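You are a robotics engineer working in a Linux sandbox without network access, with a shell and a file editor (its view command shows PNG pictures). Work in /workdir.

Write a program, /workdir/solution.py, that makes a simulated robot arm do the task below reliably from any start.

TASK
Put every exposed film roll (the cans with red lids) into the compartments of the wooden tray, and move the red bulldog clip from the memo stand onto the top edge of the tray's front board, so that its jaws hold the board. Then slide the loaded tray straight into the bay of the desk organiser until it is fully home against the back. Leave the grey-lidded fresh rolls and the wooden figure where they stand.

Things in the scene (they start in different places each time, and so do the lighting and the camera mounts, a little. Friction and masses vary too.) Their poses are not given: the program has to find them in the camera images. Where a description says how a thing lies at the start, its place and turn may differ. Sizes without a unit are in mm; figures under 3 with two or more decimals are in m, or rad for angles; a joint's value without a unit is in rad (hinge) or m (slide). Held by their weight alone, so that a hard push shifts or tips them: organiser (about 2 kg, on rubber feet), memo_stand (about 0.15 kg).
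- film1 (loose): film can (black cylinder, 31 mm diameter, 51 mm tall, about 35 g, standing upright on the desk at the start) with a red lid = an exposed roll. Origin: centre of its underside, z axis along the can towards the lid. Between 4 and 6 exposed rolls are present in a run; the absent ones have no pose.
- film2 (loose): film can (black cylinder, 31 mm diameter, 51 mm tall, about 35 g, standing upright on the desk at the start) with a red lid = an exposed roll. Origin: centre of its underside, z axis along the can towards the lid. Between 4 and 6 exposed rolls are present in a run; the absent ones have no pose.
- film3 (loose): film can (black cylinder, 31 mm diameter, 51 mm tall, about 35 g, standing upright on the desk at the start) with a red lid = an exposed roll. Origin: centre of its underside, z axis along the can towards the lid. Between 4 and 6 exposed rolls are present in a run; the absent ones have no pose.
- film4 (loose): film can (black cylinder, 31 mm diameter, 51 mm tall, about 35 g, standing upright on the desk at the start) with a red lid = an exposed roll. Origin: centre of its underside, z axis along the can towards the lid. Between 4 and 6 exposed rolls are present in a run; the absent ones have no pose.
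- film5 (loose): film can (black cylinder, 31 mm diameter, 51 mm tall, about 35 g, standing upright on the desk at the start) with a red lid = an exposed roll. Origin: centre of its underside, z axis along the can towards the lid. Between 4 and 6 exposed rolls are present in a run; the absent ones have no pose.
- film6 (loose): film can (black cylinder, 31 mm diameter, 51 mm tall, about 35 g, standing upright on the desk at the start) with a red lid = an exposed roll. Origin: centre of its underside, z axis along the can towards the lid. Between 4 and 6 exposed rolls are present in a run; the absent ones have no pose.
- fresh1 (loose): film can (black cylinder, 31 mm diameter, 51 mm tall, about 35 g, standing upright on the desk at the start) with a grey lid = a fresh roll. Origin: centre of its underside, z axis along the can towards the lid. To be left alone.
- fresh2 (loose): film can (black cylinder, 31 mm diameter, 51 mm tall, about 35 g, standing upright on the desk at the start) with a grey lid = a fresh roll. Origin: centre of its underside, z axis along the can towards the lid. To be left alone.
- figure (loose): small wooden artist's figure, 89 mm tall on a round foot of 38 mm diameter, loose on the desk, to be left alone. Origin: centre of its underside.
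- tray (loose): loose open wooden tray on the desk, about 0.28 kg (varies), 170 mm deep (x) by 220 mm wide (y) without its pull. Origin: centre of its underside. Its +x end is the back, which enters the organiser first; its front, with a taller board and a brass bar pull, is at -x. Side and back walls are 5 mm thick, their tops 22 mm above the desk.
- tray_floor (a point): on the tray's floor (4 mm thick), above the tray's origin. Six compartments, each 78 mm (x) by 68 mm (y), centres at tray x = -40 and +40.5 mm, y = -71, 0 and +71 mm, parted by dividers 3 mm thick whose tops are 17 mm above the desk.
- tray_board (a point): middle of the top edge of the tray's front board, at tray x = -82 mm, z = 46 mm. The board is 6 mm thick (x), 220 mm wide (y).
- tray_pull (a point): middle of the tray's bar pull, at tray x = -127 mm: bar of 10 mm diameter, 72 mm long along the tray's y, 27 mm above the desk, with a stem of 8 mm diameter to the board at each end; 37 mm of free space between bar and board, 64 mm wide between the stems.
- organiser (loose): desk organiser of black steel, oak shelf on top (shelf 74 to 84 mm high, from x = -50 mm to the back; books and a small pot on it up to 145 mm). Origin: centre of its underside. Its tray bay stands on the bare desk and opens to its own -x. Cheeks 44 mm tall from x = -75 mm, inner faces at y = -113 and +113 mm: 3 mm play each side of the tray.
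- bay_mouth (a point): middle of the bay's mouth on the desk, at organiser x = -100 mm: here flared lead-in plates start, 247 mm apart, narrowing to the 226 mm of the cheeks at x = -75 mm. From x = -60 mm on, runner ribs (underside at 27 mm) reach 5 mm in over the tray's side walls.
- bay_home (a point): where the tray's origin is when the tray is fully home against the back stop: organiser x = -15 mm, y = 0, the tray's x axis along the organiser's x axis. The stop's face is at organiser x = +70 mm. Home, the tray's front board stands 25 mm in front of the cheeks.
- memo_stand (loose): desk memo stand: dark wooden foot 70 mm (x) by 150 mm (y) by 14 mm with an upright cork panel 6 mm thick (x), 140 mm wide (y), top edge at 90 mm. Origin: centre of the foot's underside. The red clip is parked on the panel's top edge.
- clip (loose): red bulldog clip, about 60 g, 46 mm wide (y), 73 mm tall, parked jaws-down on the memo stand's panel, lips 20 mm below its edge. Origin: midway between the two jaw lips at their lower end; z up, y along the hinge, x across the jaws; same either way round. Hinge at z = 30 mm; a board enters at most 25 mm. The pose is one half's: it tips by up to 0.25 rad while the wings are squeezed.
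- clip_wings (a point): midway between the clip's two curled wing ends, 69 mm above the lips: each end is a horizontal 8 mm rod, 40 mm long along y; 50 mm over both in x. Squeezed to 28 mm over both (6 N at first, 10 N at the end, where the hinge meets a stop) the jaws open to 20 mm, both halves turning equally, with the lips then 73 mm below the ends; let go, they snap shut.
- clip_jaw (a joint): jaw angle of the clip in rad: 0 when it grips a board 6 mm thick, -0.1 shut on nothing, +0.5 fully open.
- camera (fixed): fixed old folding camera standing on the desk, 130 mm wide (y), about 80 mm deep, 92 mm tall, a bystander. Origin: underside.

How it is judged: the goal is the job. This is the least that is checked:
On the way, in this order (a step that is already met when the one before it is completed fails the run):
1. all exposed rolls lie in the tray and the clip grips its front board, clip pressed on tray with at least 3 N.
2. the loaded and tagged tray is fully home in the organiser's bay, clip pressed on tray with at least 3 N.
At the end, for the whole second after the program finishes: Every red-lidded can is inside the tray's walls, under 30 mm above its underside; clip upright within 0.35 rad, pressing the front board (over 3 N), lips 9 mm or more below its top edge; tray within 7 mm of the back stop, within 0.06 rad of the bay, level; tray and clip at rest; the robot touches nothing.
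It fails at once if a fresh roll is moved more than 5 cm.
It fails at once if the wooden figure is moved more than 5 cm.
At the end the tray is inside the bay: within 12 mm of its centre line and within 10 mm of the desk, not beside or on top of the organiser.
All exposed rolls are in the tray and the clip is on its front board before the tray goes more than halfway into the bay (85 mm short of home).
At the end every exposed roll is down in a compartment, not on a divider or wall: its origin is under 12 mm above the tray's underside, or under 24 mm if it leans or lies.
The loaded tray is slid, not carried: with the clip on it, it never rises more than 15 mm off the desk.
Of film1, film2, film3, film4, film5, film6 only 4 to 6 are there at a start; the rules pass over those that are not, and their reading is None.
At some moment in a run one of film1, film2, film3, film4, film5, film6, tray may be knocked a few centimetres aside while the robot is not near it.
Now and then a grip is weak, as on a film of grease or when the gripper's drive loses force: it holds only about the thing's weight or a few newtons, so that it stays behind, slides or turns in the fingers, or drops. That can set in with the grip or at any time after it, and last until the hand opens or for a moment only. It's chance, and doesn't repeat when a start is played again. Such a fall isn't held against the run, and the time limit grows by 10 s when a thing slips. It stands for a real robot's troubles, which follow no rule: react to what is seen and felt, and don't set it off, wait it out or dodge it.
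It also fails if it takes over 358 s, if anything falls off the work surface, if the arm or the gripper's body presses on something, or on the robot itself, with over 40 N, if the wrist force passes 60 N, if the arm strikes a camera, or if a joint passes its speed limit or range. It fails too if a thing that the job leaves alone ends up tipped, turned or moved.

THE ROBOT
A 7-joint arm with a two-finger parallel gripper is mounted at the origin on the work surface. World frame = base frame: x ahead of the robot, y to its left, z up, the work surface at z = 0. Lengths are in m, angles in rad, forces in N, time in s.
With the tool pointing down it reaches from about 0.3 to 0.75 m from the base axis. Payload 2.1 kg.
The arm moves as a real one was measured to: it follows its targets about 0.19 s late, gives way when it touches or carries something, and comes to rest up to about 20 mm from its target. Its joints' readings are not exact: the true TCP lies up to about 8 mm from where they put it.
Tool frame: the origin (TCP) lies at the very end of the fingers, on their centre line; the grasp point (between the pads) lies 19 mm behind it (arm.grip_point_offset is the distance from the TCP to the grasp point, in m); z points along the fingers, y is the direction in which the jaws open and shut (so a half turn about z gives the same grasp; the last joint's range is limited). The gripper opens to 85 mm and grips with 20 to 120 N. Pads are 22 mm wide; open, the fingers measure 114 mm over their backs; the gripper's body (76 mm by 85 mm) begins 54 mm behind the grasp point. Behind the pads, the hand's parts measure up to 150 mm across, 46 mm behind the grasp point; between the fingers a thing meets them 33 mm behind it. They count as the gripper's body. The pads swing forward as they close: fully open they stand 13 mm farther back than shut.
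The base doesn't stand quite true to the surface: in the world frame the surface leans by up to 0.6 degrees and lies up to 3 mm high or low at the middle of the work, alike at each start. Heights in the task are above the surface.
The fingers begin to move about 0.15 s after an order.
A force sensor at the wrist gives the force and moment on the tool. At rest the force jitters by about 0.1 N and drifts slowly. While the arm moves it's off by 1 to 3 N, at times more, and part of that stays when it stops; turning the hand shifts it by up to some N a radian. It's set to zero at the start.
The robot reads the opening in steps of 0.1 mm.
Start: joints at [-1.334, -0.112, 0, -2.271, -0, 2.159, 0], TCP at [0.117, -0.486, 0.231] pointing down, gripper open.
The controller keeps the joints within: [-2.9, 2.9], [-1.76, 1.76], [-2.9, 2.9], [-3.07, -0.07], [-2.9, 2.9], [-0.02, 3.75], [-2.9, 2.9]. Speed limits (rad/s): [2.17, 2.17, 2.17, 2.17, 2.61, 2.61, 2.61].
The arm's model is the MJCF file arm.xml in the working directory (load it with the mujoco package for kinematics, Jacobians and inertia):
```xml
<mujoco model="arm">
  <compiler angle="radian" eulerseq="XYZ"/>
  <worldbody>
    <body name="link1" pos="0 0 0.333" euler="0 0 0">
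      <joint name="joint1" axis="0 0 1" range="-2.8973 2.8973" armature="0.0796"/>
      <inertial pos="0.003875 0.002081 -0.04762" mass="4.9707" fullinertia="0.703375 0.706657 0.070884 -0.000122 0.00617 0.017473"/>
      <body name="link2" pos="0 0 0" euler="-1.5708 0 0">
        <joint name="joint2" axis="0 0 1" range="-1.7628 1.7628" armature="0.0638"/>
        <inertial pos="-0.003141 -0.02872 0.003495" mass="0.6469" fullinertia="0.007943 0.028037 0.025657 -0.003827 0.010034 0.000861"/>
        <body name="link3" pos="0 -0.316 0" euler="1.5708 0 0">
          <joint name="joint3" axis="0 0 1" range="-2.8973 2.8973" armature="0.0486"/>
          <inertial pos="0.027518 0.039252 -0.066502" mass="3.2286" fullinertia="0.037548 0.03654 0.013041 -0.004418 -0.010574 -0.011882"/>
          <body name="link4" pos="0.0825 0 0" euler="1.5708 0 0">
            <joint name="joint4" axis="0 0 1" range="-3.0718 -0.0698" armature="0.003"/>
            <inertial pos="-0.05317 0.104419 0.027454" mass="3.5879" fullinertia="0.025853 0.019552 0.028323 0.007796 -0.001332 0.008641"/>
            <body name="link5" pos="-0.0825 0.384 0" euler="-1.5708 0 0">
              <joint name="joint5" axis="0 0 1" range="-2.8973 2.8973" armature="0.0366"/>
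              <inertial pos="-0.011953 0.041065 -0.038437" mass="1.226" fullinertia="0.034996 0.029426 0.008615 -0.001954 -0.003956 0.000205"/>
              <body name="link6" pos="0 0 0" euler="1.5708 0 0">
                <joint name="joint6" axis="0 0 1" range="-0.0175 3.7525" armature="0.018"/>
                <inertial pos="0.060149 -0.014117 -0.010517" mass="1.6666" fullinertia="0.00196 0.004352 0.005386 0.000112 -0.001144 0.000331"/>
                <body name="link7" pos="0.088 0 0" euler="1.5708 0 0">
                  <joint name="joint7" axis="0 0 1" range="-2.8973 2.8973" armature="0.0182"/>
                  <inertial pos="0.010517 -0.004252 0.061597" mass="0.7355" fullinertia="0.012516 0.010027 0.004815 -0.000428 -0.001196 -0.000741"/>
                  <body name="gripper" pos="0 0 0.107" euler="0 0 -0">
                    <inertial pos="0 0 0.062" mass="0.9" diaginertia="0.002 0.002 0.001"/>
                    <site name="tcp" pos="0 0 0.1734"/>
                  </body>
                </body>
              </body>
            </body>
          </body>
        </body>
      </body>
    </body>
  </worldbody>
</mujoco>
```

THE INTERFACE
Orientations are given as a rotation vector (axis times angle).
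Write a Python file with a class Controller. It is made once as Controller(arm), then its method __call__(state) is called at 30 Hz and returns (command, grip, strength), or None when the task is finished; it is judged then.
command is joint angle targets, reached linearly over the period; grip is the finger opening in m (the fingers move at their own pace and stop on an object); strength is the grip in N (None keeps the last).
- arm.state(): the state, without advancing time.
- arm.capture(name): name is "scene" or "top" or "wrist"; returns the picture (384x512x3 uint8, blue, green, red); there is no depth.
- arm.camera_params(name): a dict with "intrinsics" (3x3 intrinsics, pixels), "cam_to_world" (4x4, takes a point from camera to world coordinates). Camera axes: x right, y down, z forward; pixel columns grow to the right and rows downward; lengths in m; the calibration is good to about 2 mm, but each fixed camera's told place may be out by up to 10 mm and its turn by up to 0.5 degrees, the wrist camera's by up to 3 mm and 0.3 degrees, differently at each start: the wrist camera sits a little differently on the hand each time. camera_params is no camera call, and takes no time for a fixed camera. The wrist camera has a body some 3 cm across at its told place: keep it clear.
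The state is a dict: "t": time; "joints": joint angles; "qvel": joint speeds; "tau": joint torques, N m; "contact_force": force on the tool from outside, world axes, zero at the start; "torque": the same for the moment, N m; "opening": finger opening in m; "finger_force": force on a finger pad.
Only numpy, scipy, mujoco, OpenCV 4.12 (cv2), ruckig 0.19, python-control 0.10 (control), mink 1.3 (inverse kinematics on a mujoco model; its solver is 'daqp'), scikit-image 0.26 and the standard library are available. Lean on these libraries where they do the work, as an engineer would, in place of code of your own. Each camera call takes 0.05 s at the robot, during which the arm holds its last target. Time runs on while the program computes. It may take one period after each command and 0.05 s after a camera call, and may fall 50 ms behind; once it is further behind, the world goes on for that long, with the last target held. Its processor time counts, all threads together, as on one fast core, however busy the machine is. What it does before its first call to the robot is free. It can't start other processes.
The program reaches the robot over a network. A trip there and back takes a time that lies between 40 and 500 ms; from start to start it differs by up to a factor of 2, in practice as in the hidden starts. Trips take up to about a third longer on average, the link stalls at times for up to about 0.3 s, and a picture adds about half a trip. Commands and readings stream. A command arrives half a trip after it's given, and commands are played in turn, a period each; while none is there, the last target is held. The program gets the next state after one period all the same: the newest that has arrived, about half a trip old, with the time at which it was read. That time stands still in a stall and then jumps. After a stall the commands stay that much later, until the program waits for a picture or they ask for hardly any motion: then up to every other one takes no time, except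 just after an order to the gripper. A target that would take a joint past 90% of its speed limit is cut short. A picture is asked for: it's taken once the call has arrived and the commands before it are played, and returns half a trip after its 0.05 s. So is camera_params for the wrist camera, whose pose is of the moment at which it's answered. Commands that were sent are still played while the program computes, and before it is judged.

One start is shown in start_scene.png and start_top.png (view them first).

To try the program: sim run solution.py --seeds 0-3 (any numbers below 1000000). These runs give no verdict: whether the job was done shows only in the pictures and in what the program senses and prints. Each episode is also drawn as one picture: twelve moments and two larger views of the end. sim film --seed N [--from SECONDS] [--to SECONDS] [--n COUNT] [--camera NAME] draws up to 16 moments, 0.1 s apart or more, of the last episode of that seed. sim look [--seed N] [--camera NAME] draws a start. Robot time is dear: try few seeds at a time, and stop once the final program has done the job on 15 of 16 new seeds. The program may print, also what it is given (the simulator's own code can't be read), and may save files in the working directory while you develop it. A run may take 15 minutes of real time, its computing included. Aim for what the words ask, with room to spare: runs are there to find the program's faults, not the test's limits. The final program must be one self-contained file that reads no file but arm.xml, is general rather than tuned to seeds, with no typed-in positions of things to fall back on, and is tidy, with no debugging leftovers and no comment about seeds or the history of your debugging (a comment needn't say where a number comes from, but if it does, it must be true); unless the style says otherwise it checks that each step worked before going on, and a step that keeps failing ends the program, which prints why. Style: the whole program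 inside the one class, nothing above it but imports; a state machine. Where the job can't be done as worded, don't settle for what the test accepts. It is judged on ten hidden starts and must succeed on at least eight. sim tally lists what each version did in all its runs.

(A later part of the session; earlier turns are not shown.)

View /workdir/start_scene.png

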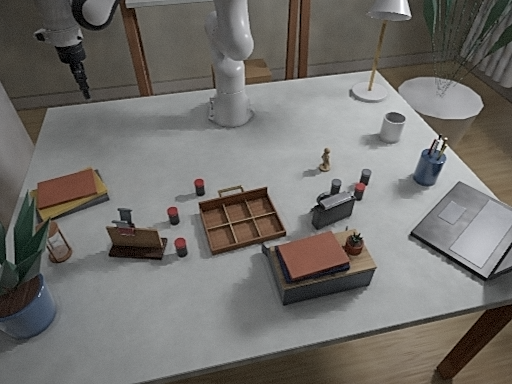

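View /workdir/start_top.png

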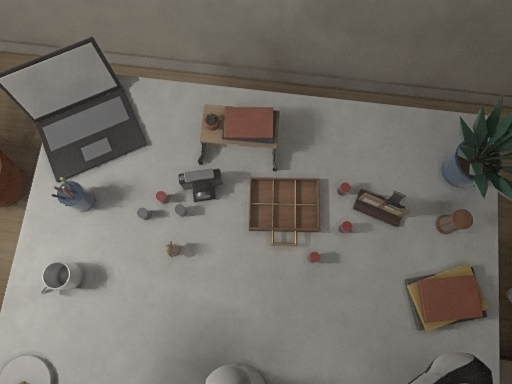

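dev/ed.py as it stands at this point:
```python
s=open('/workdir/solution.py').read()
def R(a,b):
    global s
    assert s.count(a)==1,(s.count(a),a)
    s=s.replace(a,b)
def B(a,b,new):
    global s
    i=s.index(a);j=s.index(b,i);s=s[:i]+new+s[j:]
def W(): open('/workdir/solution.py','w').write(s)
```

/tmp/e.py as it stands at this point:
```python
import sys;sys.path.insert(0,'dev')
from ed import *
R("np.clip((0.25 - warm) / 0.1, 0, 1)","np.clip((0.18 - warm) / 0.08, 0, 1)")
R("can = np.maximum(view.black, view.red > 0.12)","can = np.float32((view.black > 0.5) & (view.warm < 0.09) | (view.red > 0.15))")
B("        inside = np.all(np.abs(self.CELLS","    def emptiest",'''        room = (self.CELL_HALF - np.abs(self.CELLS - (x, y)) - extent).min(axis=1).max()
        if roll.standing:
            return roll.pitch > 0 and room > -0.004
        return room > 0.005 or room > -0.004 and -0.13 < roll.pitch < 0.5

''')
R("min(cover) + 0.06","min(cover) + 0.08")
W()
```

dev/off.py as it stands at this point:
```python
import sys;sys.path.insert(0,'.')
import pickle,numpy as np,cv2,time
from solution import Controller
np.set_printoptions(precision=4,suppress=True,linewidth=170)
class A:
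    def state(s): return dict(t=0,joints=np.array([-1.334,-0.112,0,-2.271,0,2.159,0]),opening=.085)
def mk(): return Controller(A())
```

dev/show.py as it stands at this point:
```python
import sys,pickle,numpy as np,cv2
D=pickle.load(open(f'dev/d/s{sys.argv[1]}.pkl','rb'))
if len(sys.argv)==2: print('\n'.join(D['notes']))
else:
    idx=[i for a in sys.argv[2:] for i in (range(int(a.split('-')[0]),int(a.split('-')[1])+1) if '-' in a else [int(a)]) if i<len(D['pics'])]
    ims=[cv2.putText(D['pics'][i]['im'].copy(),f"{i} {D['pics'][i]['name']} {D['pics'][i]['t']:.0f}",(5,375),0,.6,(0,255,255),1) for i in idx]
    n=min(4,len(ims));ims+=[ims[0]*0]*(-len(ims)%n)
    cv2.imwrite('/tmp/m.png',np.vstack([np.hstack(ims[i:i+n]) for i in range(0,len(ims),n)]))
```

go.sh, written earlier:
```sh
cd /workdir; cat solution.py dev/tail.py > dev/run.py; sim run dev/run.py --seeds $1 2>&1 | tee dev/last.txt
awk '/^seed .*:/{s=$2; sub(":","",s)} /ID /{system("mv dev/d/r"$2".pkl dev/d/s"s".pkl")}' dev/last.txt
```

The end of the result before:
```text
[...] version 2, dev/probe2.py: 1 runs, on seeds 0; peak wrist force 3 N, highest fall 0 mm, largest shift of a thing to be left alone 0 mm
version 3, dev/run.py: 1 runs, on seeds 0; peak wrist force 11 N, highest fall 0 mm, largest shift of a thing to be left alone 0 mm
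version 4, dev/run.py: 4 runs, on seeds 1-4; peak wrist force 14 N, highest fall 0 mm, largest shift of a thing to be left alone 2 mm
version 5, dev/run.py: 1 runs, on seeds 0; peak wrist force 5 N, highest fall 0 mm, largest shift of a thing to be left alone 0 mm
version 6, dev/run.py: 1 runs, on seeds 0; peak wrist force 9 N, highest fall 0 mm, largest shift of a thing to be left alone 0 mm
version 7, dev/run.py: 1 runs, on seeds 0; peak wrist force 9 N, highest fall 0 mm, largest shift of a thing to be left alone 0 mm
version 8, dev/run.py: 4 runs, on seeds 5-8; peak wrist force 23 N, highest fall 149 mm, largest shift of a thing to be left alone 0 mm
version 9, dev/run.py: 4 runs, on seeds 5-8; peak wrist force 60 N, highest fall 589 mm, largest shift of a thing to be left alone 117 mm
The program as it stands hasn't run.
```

```bash
cd /workdir && cat > /tmp/e.py <<'EOF'
import sys;sys.path.insert(0,'dev')
from ed import *
R("self.leads, self.dismissed, self.upturned, self.loaded = [], [], [], []",
  "self.leads, self.dismissed, self.upturned, self.loaded, self.bad_grasps = [], [], [], [], []")
R("""        height = 0.026 if roll.standing else 0.003 + 0.02 * abs(seen.pitch)
""","""        # A roll that leans in the tray is taken with the fingertips above the dividers.
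        in_tray = self.over_tray(seen.pose)
        height = 0.026 if roll.standing else 0.014 if in_tray else 0.003 + 0.02 * abs(seen.pitch)
""")
B("        yield from self.take_hold(40.0, opening)\n","        return \"topple_roll\"","""        yield from self.take_hold(40.0, opening)
        self.stamp_can(self.vacant, seen.pose, 0.026)
        held, tare = self.hand_pose(), self.force(8)
        roll.grip_height = held[2] - seen.pose[2]
        pinched = not roll.standing and self.state["opening"] > roll.width + 0.001
        if in_tray and self.holds_roll() and not pinched:
            yield from self.move(self.ref + (0, 0, 0.014, 0), 0.03)
            yield from self.wait(0.7)
            pinched = (tare - self.force(8))[2] > 2.5
            if pinched:
                yield from self.move(held, 0.03)
        if pinched:
            self.bad_grasps.append(grasp)
            yield from self.lose_roll("the fingers caught more than the roll")
        if self.holds_roll():
            yield from self.move(self.ref + (0, 0, 0.05, 0), 0.12)
            yield from self.rise(until=lambda: not self.holds_roll())
        if not self.holds_roll():
            yield from self.lose_roll()
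""")
R("""    def lose_roll(self):
""","""    def lose_roll(self, reason="the roll slipped out of the hand"):
""")
R("""        raise self.Setback("the roll slipped out of the hand", "find_roll")""","""        raise self.Setback(reason, "find_roll")""")
B("        for box in self.TRAY[1:] if self.over_tray(roll.pose)","        if self.tagged:\n            self.stamp(tall","""        if not self.over_tray(roll.pose):
            for box in self.TRAY + [self.PULL]:
                self.stamp(low, self.tray, box)
        else:
            # A finger beyond the front board or a wall would pinch the tray to the roll.
            for box in self.BEYOND_WALLS[:1 if roll.standing else None]:
                self.stamp(low, self.tray, box)
""")
R("""    PULL = (-0.132""","""    BEYOND_WALLS = [(-0.14, -0.079, -0.11, 0.11), (0.085, 0.14, -0.11, 0.11),
                    (-0.085, 0.085, 0.11, 0.16), (-0.085, 0.085, -0.16, -0.11)]
    PULL = (-0.132""")
R("""            return (-np.maximum(0.025 - room, 0) ** 2 @ (1, 1, 0.15)
                    - 1e-5 * abs(grasp[0] - bearing / 2) - 0.02 * (grasp[1] - across))""",
"""            failures = sum(self.distance(bad, [pose]) < 0.02 and abs(np.sin(bad[3] - grasp[0])) < 0.5
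                           for bad in self.bad_grasps)
            return (-np.maximum(0.025 - room, 0) ** 2 @ (1, 1, 0.15) - 0.003 * failures
                    - 1e-5 * abs(grasp[0] - bearing / 2) - 0.02 * (grasp[1] - across))""")
R("        self.dbg = np.round(cover, 2)\n","")
R("        self.dbg = np.round([shifts[best, 0, 1], hinge[best], beyond[best], wings[best]], 4)\n","")
R("            roll.dbg = np.round(evidence, 2)\n","")
W()
EOF
python /tmp/e.py && cat dev/t10.py; ls dev/d; sim look --seed 20 --camera top
```

View /workdir/start_top.png

View /workdir/start_scene.png

```text
from off import *
c=mk();V=lambda p:c.make_view(p['im'],p['lens'],p['frame'],p['valid'])
for s in map(int,sys.argv[1:]):
    P=pickle.load(open(f'dev/d/s{s}.pkl','rb'))['pics'];A=[];Bc=[]
    for i,p in enumerate(P):
        if p['name'] in('place_roll','place_clip','check_clip'):
            v=V(p);T=c.measure(v,'tray',p['tray']);(A if p['name']=='place_roll' else Bc).append(T)
            if p['name']=='check_clip':
                e=c.compose(T,(-.082,0,.046,0))
                for sd in(p['side'],0): r=c.clip_on(v,e,np.array([-.025,.025])+sd*.078);print('  board',sd,r is not None,c.dbg)
        if p['name']=='pick_clip':
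            v=V(p);e=c.compose(c.measure(v,'stand',p['stand'],P[i-1]['name']!='pick_clip'),(0,0,.09,0));print('  stand',c.clip_on(v,e,(-.06,.06)) is not None,c.dbg)
    A=np.array(A)[-6:];m=np.median(A,0);print(s,m,'sd',A.std(0)*1e3,'clip views',[(1e3*c.relative(m,c.compose(b,(-.082,0,0,0)))+[82,0,0,0]).round(1).tolist() for b in Bc])
probe1.pkl
probe2.pkl
s0.pkl
s1.pkl
s2.pkl
s3.pkl
s4.pkl
s5.pkl
s6.pkl
s8.pkl
s900.pkl
s905.pkl
s907.pkl
s908.pkl
picture: /workdir/pics/look_56.png
```

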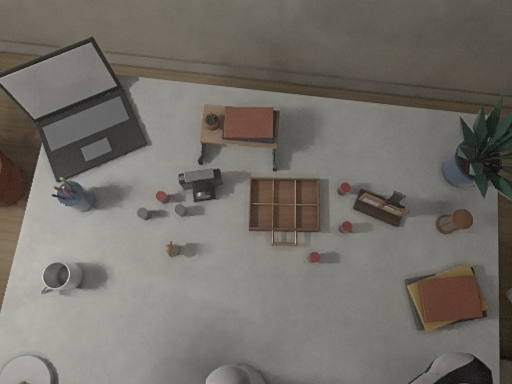

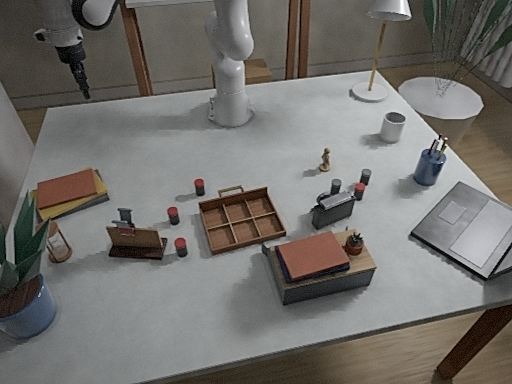

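```bash
cd /workdir && cat > dev/t14.py <<'EOF'
from off import *
c=mk();V=lambda p:c.make_view(p['im'],p['lens'],p['frame'],p['valid'])
for s in (0,1,2,3,4,5,6,8,900):
    P=pickle.load(open(f'dev/d/s{s}.pkl','rb'))['pics'];o={}
    for i,p in enumerate(P):
        if p['name'] in('place_roll','place_clip','check_clip','check_lane'):
            v=V(p);_,sc=c.locate(v,'tray',p['tray'],(.07,.07),np.arange(-.44,.45,.04),.003);o.setdefault(p['name'],[]).append(round(float(sc),2))
    print(s,o)
EOF
python dev/t14.py
```

```bash
cd /workdir && sh dev/go.sh 5,7 dev/drop.py
```

```text
0 {'place_roll': [0.87, 0.99, 0.86, 0.98, 0.87, 0.98, 0.87, 1.0, 0.86, 0.99, 0.86, 0.99], 'place_clip': [0.65, 0.59], 'check_clip': [0.69], 'check_lane': [0.52, 0.93]}
1 {'place_roll': [0.84, 0.95, 0.84, 0.96, 0.84, 0.95, 0.83, 0.96, 0.84, 0.96], 'place_clip': [0.63, 0.56], 'check_clip': [0.64], 'check_lane': [0.55, 0.9, 0.57, 0.92]}
2 {'place_roll': [0.86, 1.0, 0.86, 0.99, 0.79, 0.86, 0.99, 0.86, 0.98, 0.86, 0.99], 'place_clip': [0.65, 0.59], 'check_clip': [0.69], 'check_lane': [0.45, 0.92, 0.5, 0.93]}
3 {'place_roll': [0.86, 0.98, 0.64, 0.86, 0.99, 0.85, 0.98, 0.86, 0.98, 0.86, 0.98], 'place_clip': [0.65, 0.59], 'check_clip': [0.67], 'check_lane': [0.46, 0.95, 0.5, 0.93]}
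4 {'place_roll': [0.86, 0.98, 0.86, 0.98, 0.87, 0.98, 0.86, 0.98, 0.85, 0.98, 0.85, 0.99], 'place_clip': [0.69, 0.62], 'check_clip': [0.66], 'check_lane': [0.57, 0.93, 0.57, 0.92]}
5 {'place_roll': [0.97, 0.85, 0.96, 0.78, 0.85, 0.97, 0.95, 0.43, 0.44, 0.43, 0.44, 0.51, 0.28, 0.28, 0.27, 0.26, 0.32]}
6 {'place_roll': [0.9, 0.81, 0.93, 0.88, 0.87, 0.95, 0.83, 0.93, 0.81, 0.89, 0.8, 0.9], 'place_clip': [0.62, 0.57], 'check_clip': [0.65], 'check_lane': [0.81, 0.82]}
8 {'place_roll': [0.84, 0.97, 0.84, 0.97, 0.94, 0.81, 0.94, 0.86, 0.92]}
900 {}
```

```text
seed 5: ran (218.36 s, 4.33 s of it while the program computed)
  peaks (forces smoothed over 0.04 s; joint_speed as a share of its limit): {'wrist_N': 11.14, 'joint_speed': 0.59}
  printed:
    ID 29e78455
       8.6 s  survey: 4 exposed rolls to load
    DROP 20.525
      23.7 s  place_roll: the roll slipped out of the hand
      48.9 s  place_roll: 1 in the tray
      72.9 s  place_roll: 2 in the tray
    DROP 86.35
      88.9 s  place_roll: the roll slipped out of the hand
      98.7 s  pick_roll: the grip is weak, gripping again
      99.6 s  pick_roll: the grip is weak, gripping again
     102.1 s  pick_roll: the roll slipped out of the hand
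     123.1 s  place_roll: 4 in the tray
     155.0 s  check_clip: the clip is on the front board
     157.9 s  check_lane: the tray is -101.3 mm and -0.449 rad off the bay's line
     185.9 s  check_lane: the tray is -2.5 mm and -0.015 rad off the bay's line
     213.6 s  check_home: the tray is 1.9 mm from the back stop
     216.3 s  check_home: done
seed 7: ran (220.77 s, 4.38 s of it while the program computed)
  peaks (forces smoothed over 0.04 s; joint_speed as a share of its limit): {'wrist_N': 10.94, 'joint_speed': 0.71}
  printed:
    ID e09f15a1
       8.0 s  survey: 5 exposed rolls to load
    DROP 18.8833
      21.7 s  place_roll: the roll slipped out of the hand
      43.8 s  place_roll: 1 in the tray
      66.0 s  place_roll: 2 in the tray
    DROP 78.55
      80.5 s  place_roll: the roll slipped out of the hand
     102.9 s  place_roll: 4 in the tray
     123.8 s  place_roll: 5 in the tray
     163.5 s  check_clip: the clip is on the front board
     166.2 s  check_lane: the tray is 14.6 mm and 0.125 rad off the bay's line
     189.2 s  check_lane: the tray is 0.3 mm and 0.002 rad off the bay's line
     216.2 s  check_home: the tray is 1.4 mm from the back stop
     218.9 s  check_home: done
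seed 5 drawn, picture: /workdir/pics/film_20_5.png
seed 7 drawn, picture: /workdir/pics/film_20_7.png
2 run
```

View /workdir/pics/film_20_5.png

```bash
cd /workdir && python dev/show.py 5 | awk '$1>84 && $1<125'; python dev/show.py 7 | awk '$1>78 && $1<104'
```

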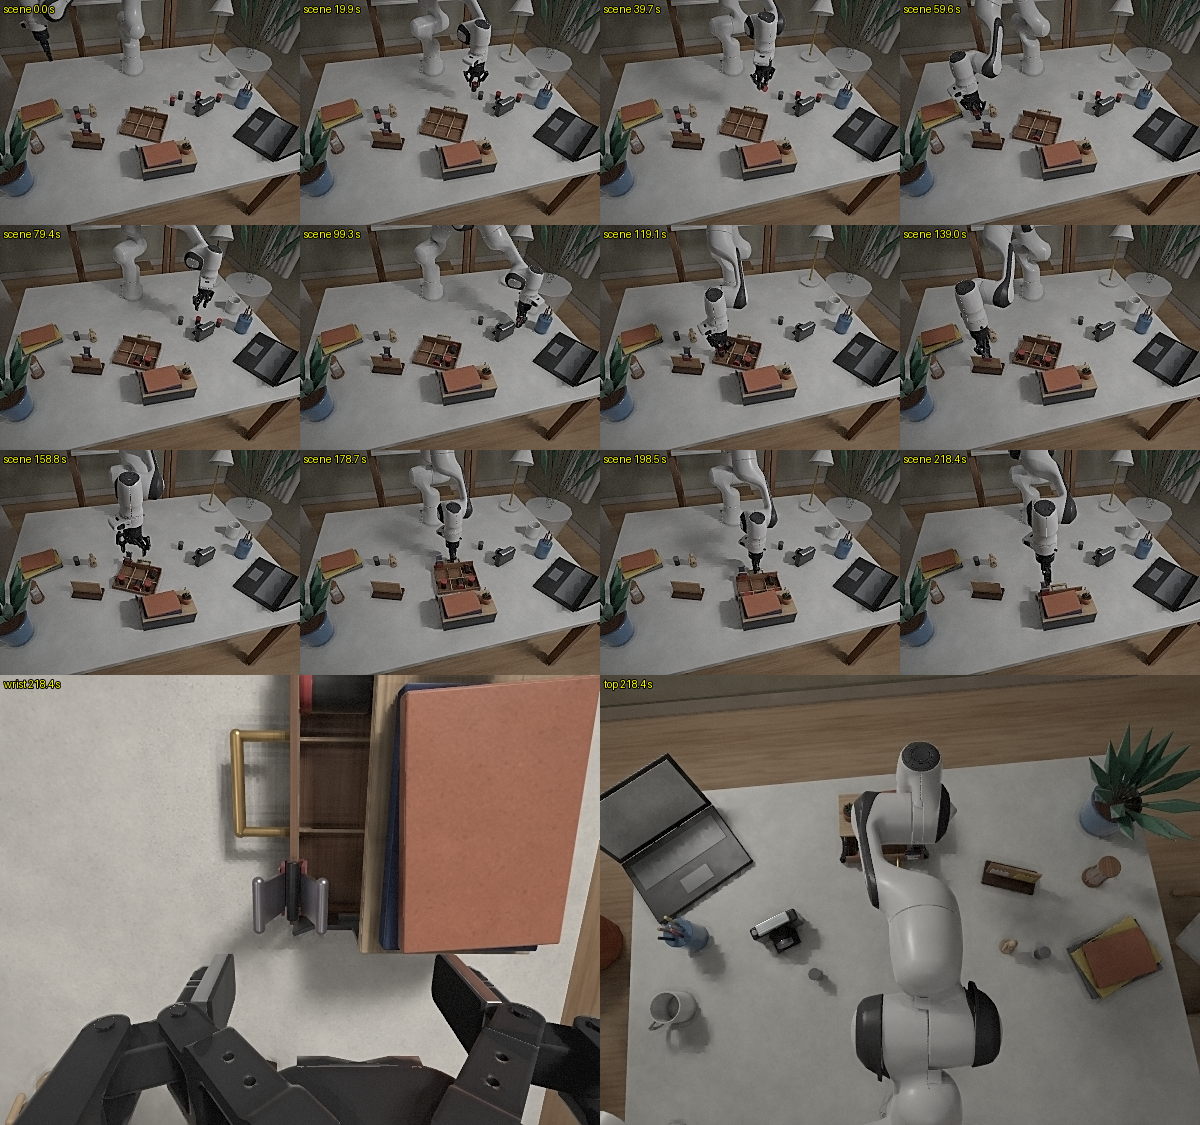

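```text
87.1 [19] place_roll grip (0.043,) 0.04 0.0
88.9 [20] place_roll tray [ 0.5609 -0.078   0.0017 -0.5212]
88.9 [20] place_roll rolls [([0.55, 0.011, 2.647], 0.16, True), ([0.634, -0.04, 0.0], 1.57, True), ([0.603, -0.088, -0.517], 0.35, True)]
92.5 [21] find_roll rolls [([0.443, 0.449, 0.0], 1.57, False)]
92.5 [21] pick_roll yaw [1.2922 0.031 ]
94.5 [22] pick_roll rolls [([0.445, 0.45, 0.0], 1.57, False)]
98.0 [22] pick_roll feel False [-0.0013 -0.0007 -0.0001 -0.0003]
98.7 [22] pick_roll grip (0.0, 40.0, None) 0.05 0.0
99.1 [22] pick_roll grip (0.05,) 0.0299 39.6
99.6 [22] pick_roll grip (0.0, 40.0, None) 0.05 0.0
100.0 [22] pick_roll grip (0.05,) 0.0299 39.6
100.4 [22] pick_roll grip (0.0, 40.0, None) 0.05 0.0
100.9 [22] pick_roll grip (0.043,) 0.0299 39.6
103.9 [23] find_roll rolls [([0.445, 0.449, 0.0], 1.57, False)]
103.9 [23] pick_roll yaw [1.2895 0.031 ]
105.7 [24] pick_roll rolls [([0.447, 0.45, 0.0], 1.57, False)]
109.5 [24] pick_roll feel False [ 0.0002  0.0008  0.0006 -0.0013]
110.2 [24] pick_roll grip (0.0, 40.0, None) 0.0299 39.6
115.1 [25] place_roll tray [ 0.5607 -0.0779  0.0014 -0.5197]
115.1 [25] place_roll cell [ 0.0405 -0.071 ] 0
119.9 [25] place_roll feel True [0.0008 0.0001 0.0093 0.0004]
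120.6 [25] place_roll grip (0.043,) 0.0431 0.0
123.1 [26] place_roll tray [ 0.5603 -0.0788  0.0017 -0.5215]
123.1 [26] place_roll rolls [([0.55, 0.011, 2.649], 0.15, True), ([0.56, -0.162, 0.0], 1.57, True), ([0.634, -0.041, 0.0], 1.57, True), ([0.604, -0.089, -0.523], 0.31, True)]
79.5 [18] place_roll grip (0.043,) 0.0431 0.0
80.5 [19] place_roll tray [0.5836 0.0642 0.0039 0.0555]
80.5 [19] place_roll rolls [([0.632, -0.012, 1.631], 0.04, True), ([0.621, 0.136, 0.0], 1.57, True), ([0.63, 0.085, 0.143], 0.37, True)]
83.4 [20] find_roll rolls [([0.506, -0.287, 0.0], 1.57, False)]
83.4 [20] pick_roll yaw [1.3846 0.031 ]
86.3 [21] pick_roll rolls [([0.375, -0.331, 0.0], 1.57, False), ([0.506, -0.286, 0.0], 1.57, False)]
89.8 [21] pick_roll feel False [-0.0006  0.0008 -0.0007 -0.0017]
90.6 [21] pick_roll grip (0.0, 40.0, None) 0.0297 39.6
95.0 [22] place_roll tray [0.5836 0.0639 0.0042 0.0571]
95.0 [22] place_roll cell [-0.04  0.  ] 0
99.5 [22] place_roll feel True [ 0.0006 -0.0003  0.012   0.0015]
100.2 [22] place_roll grip (0.043,) 0.0431 0.0
102.9 [23] place_roll tray [0.5836 0.0638 0.0043 0.0575]
102.9 [23] place_roll rolls [([0.553, 0.06, 0.0], 1.57, True), ([0.633, -0.012, 1.635], 0.05, True), ([0.621, 0.136, 0.0], 1.57, True), ([0.629, 0.086, 0.054], 0.37, True)]
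```

```bash
cd /workdir && cat > /tmp/e.py <<'EOF'
import sys;sys.path.insert(0,'dev')
from ed import *
import ed
i=ed.s.index("        self.grip = opening\n        since, last")
ed.s=ed.s[:i]+'''        self.grip = opening
        ordered = since = self.state["t"]
        last = self.state["opening"]
        while self.state["t"] < ordered + 3.0:
            t, now = self.state["t"], self.state["opening"]
            if abs(now - last) > 0.0003:
                since, last = t, now
            arrived = abs(now - opening) < 0.002
            # A press well short of the order may only be passing, so it is given longer.
            pressing = now > opening and self.state["finger_force"] > 0.5 * self.strength
            stalled = now > opening and self.state["finger_force"] > 0.5 and t > since + 0.9
            if t > ordered + 0.4 and t > since + 0.15 and (arrived or pressing or stalled):
                return
            yield
'''
W()
EOF
python /tmp/e.py; cat > dev/t14.py <<'EOF'
from off import *
c=mk();V=lambda p:c.make_view(p['im'],p['lens'],p['frame'],p['valid'])
for s in (0,1,2,3,4,5,6,7):
    P=pickle.load(open(f'dev/d/s{s}.pkl','rb'))['pics'];o=[]
    f=lambda p,t,k:round(float(c.locate(V(p),t,p[k],(.035,.035),np.arange(-.2,.21,.04),.003)[1]),2)
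    S=[p for p in P if p['name']=='survey']
    print(s,[f(p,'organiser','org') for p in S[-2:]],[f(p,'stand','stand') for p in P if p['name']=='pick_clip'])
EOF
python dev/t14.py; python dev/show.py 7 19 23; cp /tmp/m.png /tmp/m1.png;python dev/show.py 5 20 26; python -c "
import cv2,numpy as np
cv2.imwrite('/tmp/m.png',np.vstack([cv2.imread('/tmp/m1.png'),cv2.imread('/tmp/m.png')]))"
```

View /tmp/m.png

```text
0 [0.06, 0.51] [0.75, 0.72]
1 [0.46, 0.5] [0.58, 0.59]
2 [0.51, 0.51] [0.77, 0.69]
3 [0.5, 0.51] [0.78, 0.59]
4 [0.46, 0.48] [0.71, 0.51]
5 [0.5, 0.51] [0.79, 0.56]
6 [0.5, 0.5] [0.8, 0.55]
7 [0.47, 0.48] [0.8, 0.61]
```

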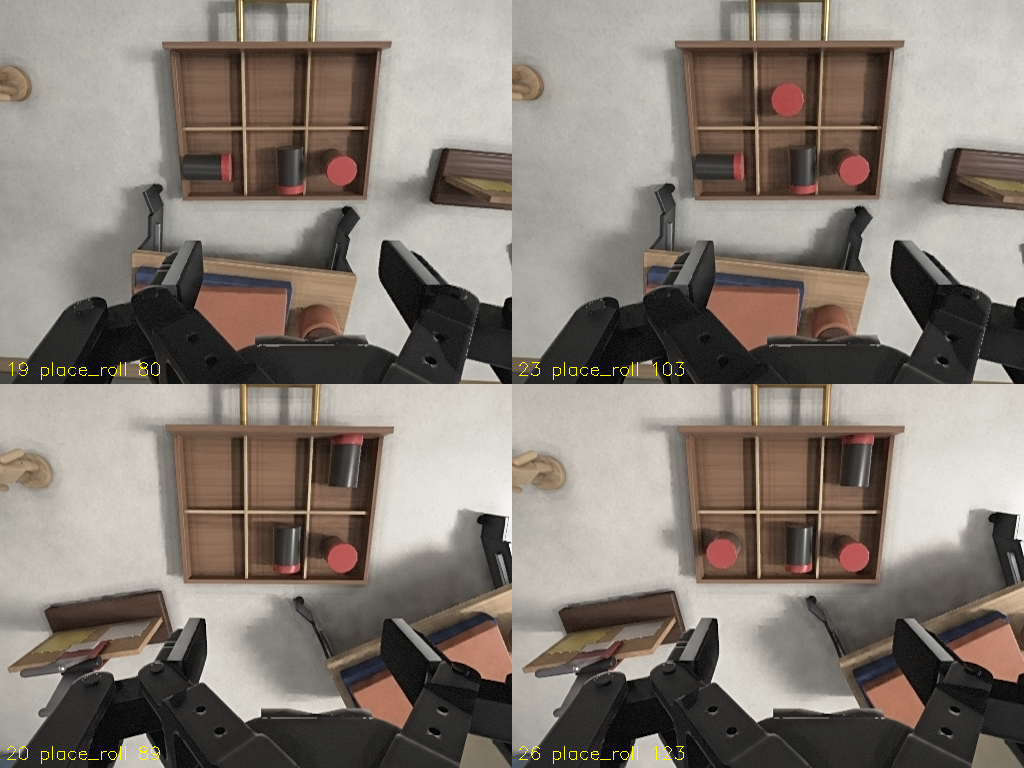

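```bash
cd /workdir && cat > dev/mis.py <<'EOF'

_B2=Controller
class Controller(_B2):
    n=0;m=0
    def emptiest_cell(s,v):
        c=super().emptiest_cell(v); s.n+=1
        if s.n==2: print('MISPLACE'); return np.array([c[0],np.sign(c[1]+1e-6)*.0355+.009])
        if s.n==4: print('MISPLACE'); return np.array([-.0135,c[1]])
        return c
    def pick_roll(s):
        r=yield from super().pick_roll(); s.m+=1
        return 'topple_roll' if s.m==1 else r
EOF
sh dev/go.sh 9,10 dev/mis.py; sh dev/go.sh 20
```

```text
seed 9: ran (101.99 s, 3.26 s of it while the program computed)
  peaks (forces smoothed over 0.04 s; joint_speed as a share of its limit): {'wrist_N': 5.95, 'joint_speed': 0.62}
  printed:
    ID 7e553ace
       8.3 s  survey: 4 exposed rolls to load
      58.6 s  place_roll: 1 in the tray
    MISPLACE
      79.8 s  place_roll: the roll is not down in its compartment
      84.8 s  pick_roll: the roll is not where it was
      89.9 s  pick_roll: the roll is not where it was
      95.0 s  pick_roll: the roll is not where it was
     100.0 s  pick_roll: giving up: the roll is not where it was
seed 10: ran (258.02 s, 4.88 s of it while the program computed)
  peaks (forces smoothed over 0.04 s; joint_speed as a share of its limit): {'wrist_N': 10.84, 'joint_speed': 0.6}
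  printed:
    ID ceda5492
       9.2 s  survey: 5 exposed rolls to load
      58.6 s  place_roll: 1 in the tray
    MISPLACE
      80.2 s  place_roll: 2 in the tray
     102.7 s  place_roll: 3 in the tray
    MISPLACE
     124.5 s  place_roll: the roll is not down in its compartment
     147.1 s  place_roll: 5 in the tray
     180.8 s  check_clip: the clip is on the front board
     183.7 s  check_lane: the tray is 68.5 mm and 0.171 rad off the bay's line
     209.3 s  check_lane: the tray is 0.3 mm and 0.003 rad off the bay's line
     236.3 s  check_home: the tray is 3.3 mm from the back stop
     239.0 s  check_home: the clip is no longer on the front board
     241.8 s  check_home: the tray is 2.8 mm from the back stop
     244.6 s  check_home: the clip is no longer on the front board
     247.3 s  check_home: the tray is 2.6 mm from the back stop
     250.1 s  check_home: the clip is no longer on the front board
     253.1 s  check_home: the tray is 2.6 mm from the back stop
     255.9 s  check_home: giving up: the clip is no longer on the front board
seed 9 drawn, picture: /workdir/pics/film_22_9.png
seed 10 drawn, picture: /workdir/pics/film_22_10.png
2 run
seed 20: ran (103.96 s, 2.81 s of it while the program computed)
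  peaks (forces smoothed over 0.04 s; joint_speed as a share of its limit): {'wrist_N': 5.58, 'joint_speed': 0.58}
  printed:
    ID b6483818
       8.9 s  survey: 4 exposed rolls to load
      30.7 s  place_roll: 1 in the tray
      52.0 s  place_roll: 2 in the tray
      74.8 s  place_roll: 3 in the tray
      81.0 s  pick_roll: the roll is not where it was
      88.1 s  pick_roll: the roll is not where it was
      95.1 s  pick_roll: the roll is not where it was
     102.0 s  pick_roll: giving up: the roll is not where it was
seed 20 drawn, picture: /workdir/pics/film_23_20.png
1 run
```

```bash
cd /workdir && python dev/show.py 9 | awk '$1>8'; echo; python dev/show.py 20 | awk '$1>70'; echo;  python dev/show.py 10 | awk '$1>170'
```

```text
8.3 [4] survey organiser [ 0.7911 -0.0304  0.0018  0.0388]
10.9 [5] find_roll rolls [([0.468, 0.264, 0.0], 1.57, False)]
10.9 [5] pick_roll yaw [0.0139 0.031 ]
12.8 [6] pick_roll rolls [([0.469, 0.265, 0.0], 1.57, False)]
16.4 [6] pick_roll feel False [0.001  0.0002 0.0006 0.0013]
17.1 [6] pick_roll grip (0.0, 40.0, None) 0.0297 39.5
28.8 [7] topple_roll feel True [ 0.001   0.0006  0.0071 -0.001 ]
29.5 [7] topple_roll grip (0.06,) 0.06 0.0
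36.4 [8] find_roll rolls [([0.328, -0.184, 1.529], 0.15, False), ([0.318, -0.344, 0.0], 1.57, False)]
36.4 [8] pick_roll yaw [-1.613  0.031]
38.9 [9] pick_roll rolls [([0.33, -0.185, 1.521], 0.01, False)]
43.9 [9] pick_roll feel False [0.     0.0002 0.0006 0.0039]
44.6 [9] pick_roll grip (0.0, 40.0, None) 0.0296 39.6
49.0 [10] place_roll tray [ 0.5109  0.0704  0.0013 -0.0391]
50.9 [11] place_roll tray [ 0.5099  0.0689  0.0048 -0.0408]
50.9 [11] place_roll cell [0.0405 0.    ] 0
55.4 [11] place_roll feel True [ 0.0003  0.0001  0.0123 -0.0021]
56.0 [11] place_roll grip (0.038,) 0.038 0.0
58.6 [12] place_roll tray [ 0.5093  0.0688  0.0048 -0.0403]
58.6 [12] place_roll rolls [([0.552, 0.065, 3.094], -0.05, True)]
61.9 [13] find_roll rolls [([0.318, -0.343, 0.0], 1.57, False), ([0.425, -0.334, 0.0], 1.57, False)]
61.9 [13] pick_roll yaw [-0.3153  0.031 ]
63.6 [14] pick_roll rolls [([0.318, -0.344, 0.0], 1.57, False), ([0.425, -0.334, 0.0], 1.57, False)]
67.2 [14] pick_roll feel False [-0.0007  0.0008 -0.0011 -0.0012]
67.9 [14] pick_roll grip (0.0, 40.0, None) 0.0297 39.5
72.4 [15] place_roll tray [ 0.5104  0.0688  0.0053 -0.0397]
72.4 [15] place_roll cell [0.0405 0.071 ] 0
76.5 [15] place_roll feel True [ 0.0001 -0.0001  0.0234  0.0006]
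77.1 [15] place_roll grip (0.043,) 0.0431 0.0
79.8 [16] place_roll tray [ 0.5102  0.069   0.0054 -0.0374]
79.8 [16] place_roll rolls [([0.552, 0.066, -3.221], -0.04, True), ([0.563, 0.198, -1.58], -0.6, False)]
82.2 [17] find_roll rolls [([0.548, 0.068, -3.235], 0.1, True), ([0.559, 0.198, -1.629], -0.49, False)]
82.2 [17] pick_roll yaw [1.5127 0.031 ]
84.8 [18] pick_roll rolls [([0.549, 0.066, 3.036], 0.19, True), ([0.558, 0.149, 1.528], 0.22, True)]
87.3 [19] find_roll rolls [([0.548, 0.068, 3.083], 0.09, True), ([0.559, 0.197, -1.686], -0.44, False)]
87.3 [19] pick_roll yaw [1.4555 0.031 ]
89.9 [20] pick_roll rolls [([0.549, 0.067, -3.232], 0.19, True), ([0.557, 0.148, 1.548], 0.23, True)]
92.4 [21] find_roll rolls [([0.548, 0.067, -3.234], 0.09, True), ([0.559, 0.197, -1.661], -0.4, False)]
92.4 [21] pick_roll yaw [1.481 0.031]
95.0 [22] pick_roll rolls [([0.549, 0.066, 3.046], 0.16, True), ([0.558, 0.149, 1.527], 0.23, True)]
97.5 [23] find_roll rolls [([0.549, 0.067, 3.068], 0.08, True), ([0.56, 0.197, -1.704], -0.45, False)]
97.5 [23] pick_roll yaw [1.4378 0.031 ]
100.0 [24] pick_roll rolls [([0.549, 0.067, 3.048], 0.18, True), ([0.557, 0.148, 1.529], 0.23, True)]

71.5 [15] place_roll feel True [0.0004 0.0005 0.0078 0.002 ]
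72.1 [15] place_roll grip (0.043,) 0.0431 0.0
74.8 [16] place_roll tray [ 0.6571 -0.1548  0.005  -0.0328]
74.8 [16] place_roll rolls [([0.693, -0.229, 0.0], 1.57, True), ([0.699, -0.089, 0.0], 1.57, True), ([0.697, -0.159, 0.0], 1.57, True)]
77.6 [17] find_roll rolls [([0.696, -0.088, 0.0], 1.57, True), ([0.735, 0.221, -3.563], -0.19, False)]
77.6 [17] pick_roll yaw [-1.9919  0.051 ]
81.0 [18] pick_roll rolls []
84.5 [19] find_roll rolls [([0.738, 0.2, 2.613], -0.47, False)]
84.5 [19] pick_roll yaw [-2.0996  0.051 ]
88.1 [20] pick_roll rolls [([0.7, 0.169, 1.284], -0.01, False)]
91.7 [21] find_roll rolls [([0.737, 0.209, 2.695], -0.29, False)]
91.7 [21] pick_roll yaw [-2.0174  0.051 ]
95.1 [22] pick_roll rolls []
98.5 [23] find_roll rolls [([0.737, 0.204, 2.643], -0.53, False)]
98.5 [23] pick_roll yaw [-2.0696  0.051 ]
102.0 [24] pick_roll rolls [([0.701, 0.168, 1.319], 0.04, False)]

171.5 [33] place_clip tray [0.59   0.0444 0.0028 0.0997]
176.8 [33] place_clip feel True [ 0.0002  0.0005  0.0185 -0.0005]
178.6 [33] place_clip grip (0.066,) 0.066 0.0
180.8 [34] check_clip tray [0.5892 0.0446 0.0011 0.1003]
180.8 [34] check_clip clip [ 0.5157 -0.0447  0.0471  0.1003] None
183.7 [35] check_lane tray [0.5906 0.0458 0.0019 0.0933]
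183.7 [35] check_lane rolls [([0.539, 0.039, -3.033], 0.18, True), ([0.552, 0.111, 0.0], 1.57, True), ([0.632, 0.049, -3.042], -0.05, True), ([0.625, 0.13, 1.771], 0.34, True), ([0.637, -0.023, 0.0], 1.57, True)]
190.8 [38] line_up tray [0.5907 0.0459 0.0023 0.0946]
190.8 [38] line_up plan [[-0.2082  0.0687  0.0028  0.1727]
 [-0.2082  0.0343  0.      0.    ]
 [-0.202  -0.      0.      0.    ]]
197.6 [38] line_up feel False [-0.0011  0.0006  0.0009  0.0023]
198.9 [38] line_up grip (0.0, 110.0, 0.05) 0.0063 107.7
200.3 [38] line_up feel False [0.0043 0.0018 0.0035 0.0084]
201.7 [38] line_up feel False [0.0012 0.0007 0.0035 0.0007]
204.7 [38] line_up grip (0.03,) 0.03 0.0
209.3 [39] check_lane tray [ 0.594  -0.0229  0.0022 -0.0749]
209.3 [39] check_lane rolls [([0.542, -0.019, -3.201], 0.19, True), ([0.566, 0.048, 0.0], 1.57, True), ([0.635, -0.022, -3.204], -0.03, True), ([0.641, 0.054, 1.621], 0.29, True), ([0.628, -0.098, 0.0], 1.57, True)]
215.7 [39] push_home feel False [-0.0005 -0.0005  0.0008 -0.    ]
216.8 [39] push_home grip (0.0, 110.0, 0.05) 0.0063 107.7
217.2 [39] push_home feel False [-0.0047 -0.0001  0.003   0.0033]
220.3 [39] push_home feel False [-0.0106  0.0014  0.0029 -0.0017]
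223.2 [39] push_home feel False [-0.0151  0.0018  0.0027 -0.0037]
223.7 [39] push_home feel False [-0.0022  0.0008  0.0086 -0.0037]
226.5 [39] push_home feel False [-0.0099  0.0014  0.0074  0.0017]
229.2 [39] push_home feel True [-0.0327  0.0031  0.0074  0.0006]
231.7 [39] push_home grip (0.03,) 0.03 0.0
239.0 [41] check_home clip None None
244.6 [43] check_home clip None None
250.1 [45] check_home clip None None
255.9 [47] check_home clip None None
```

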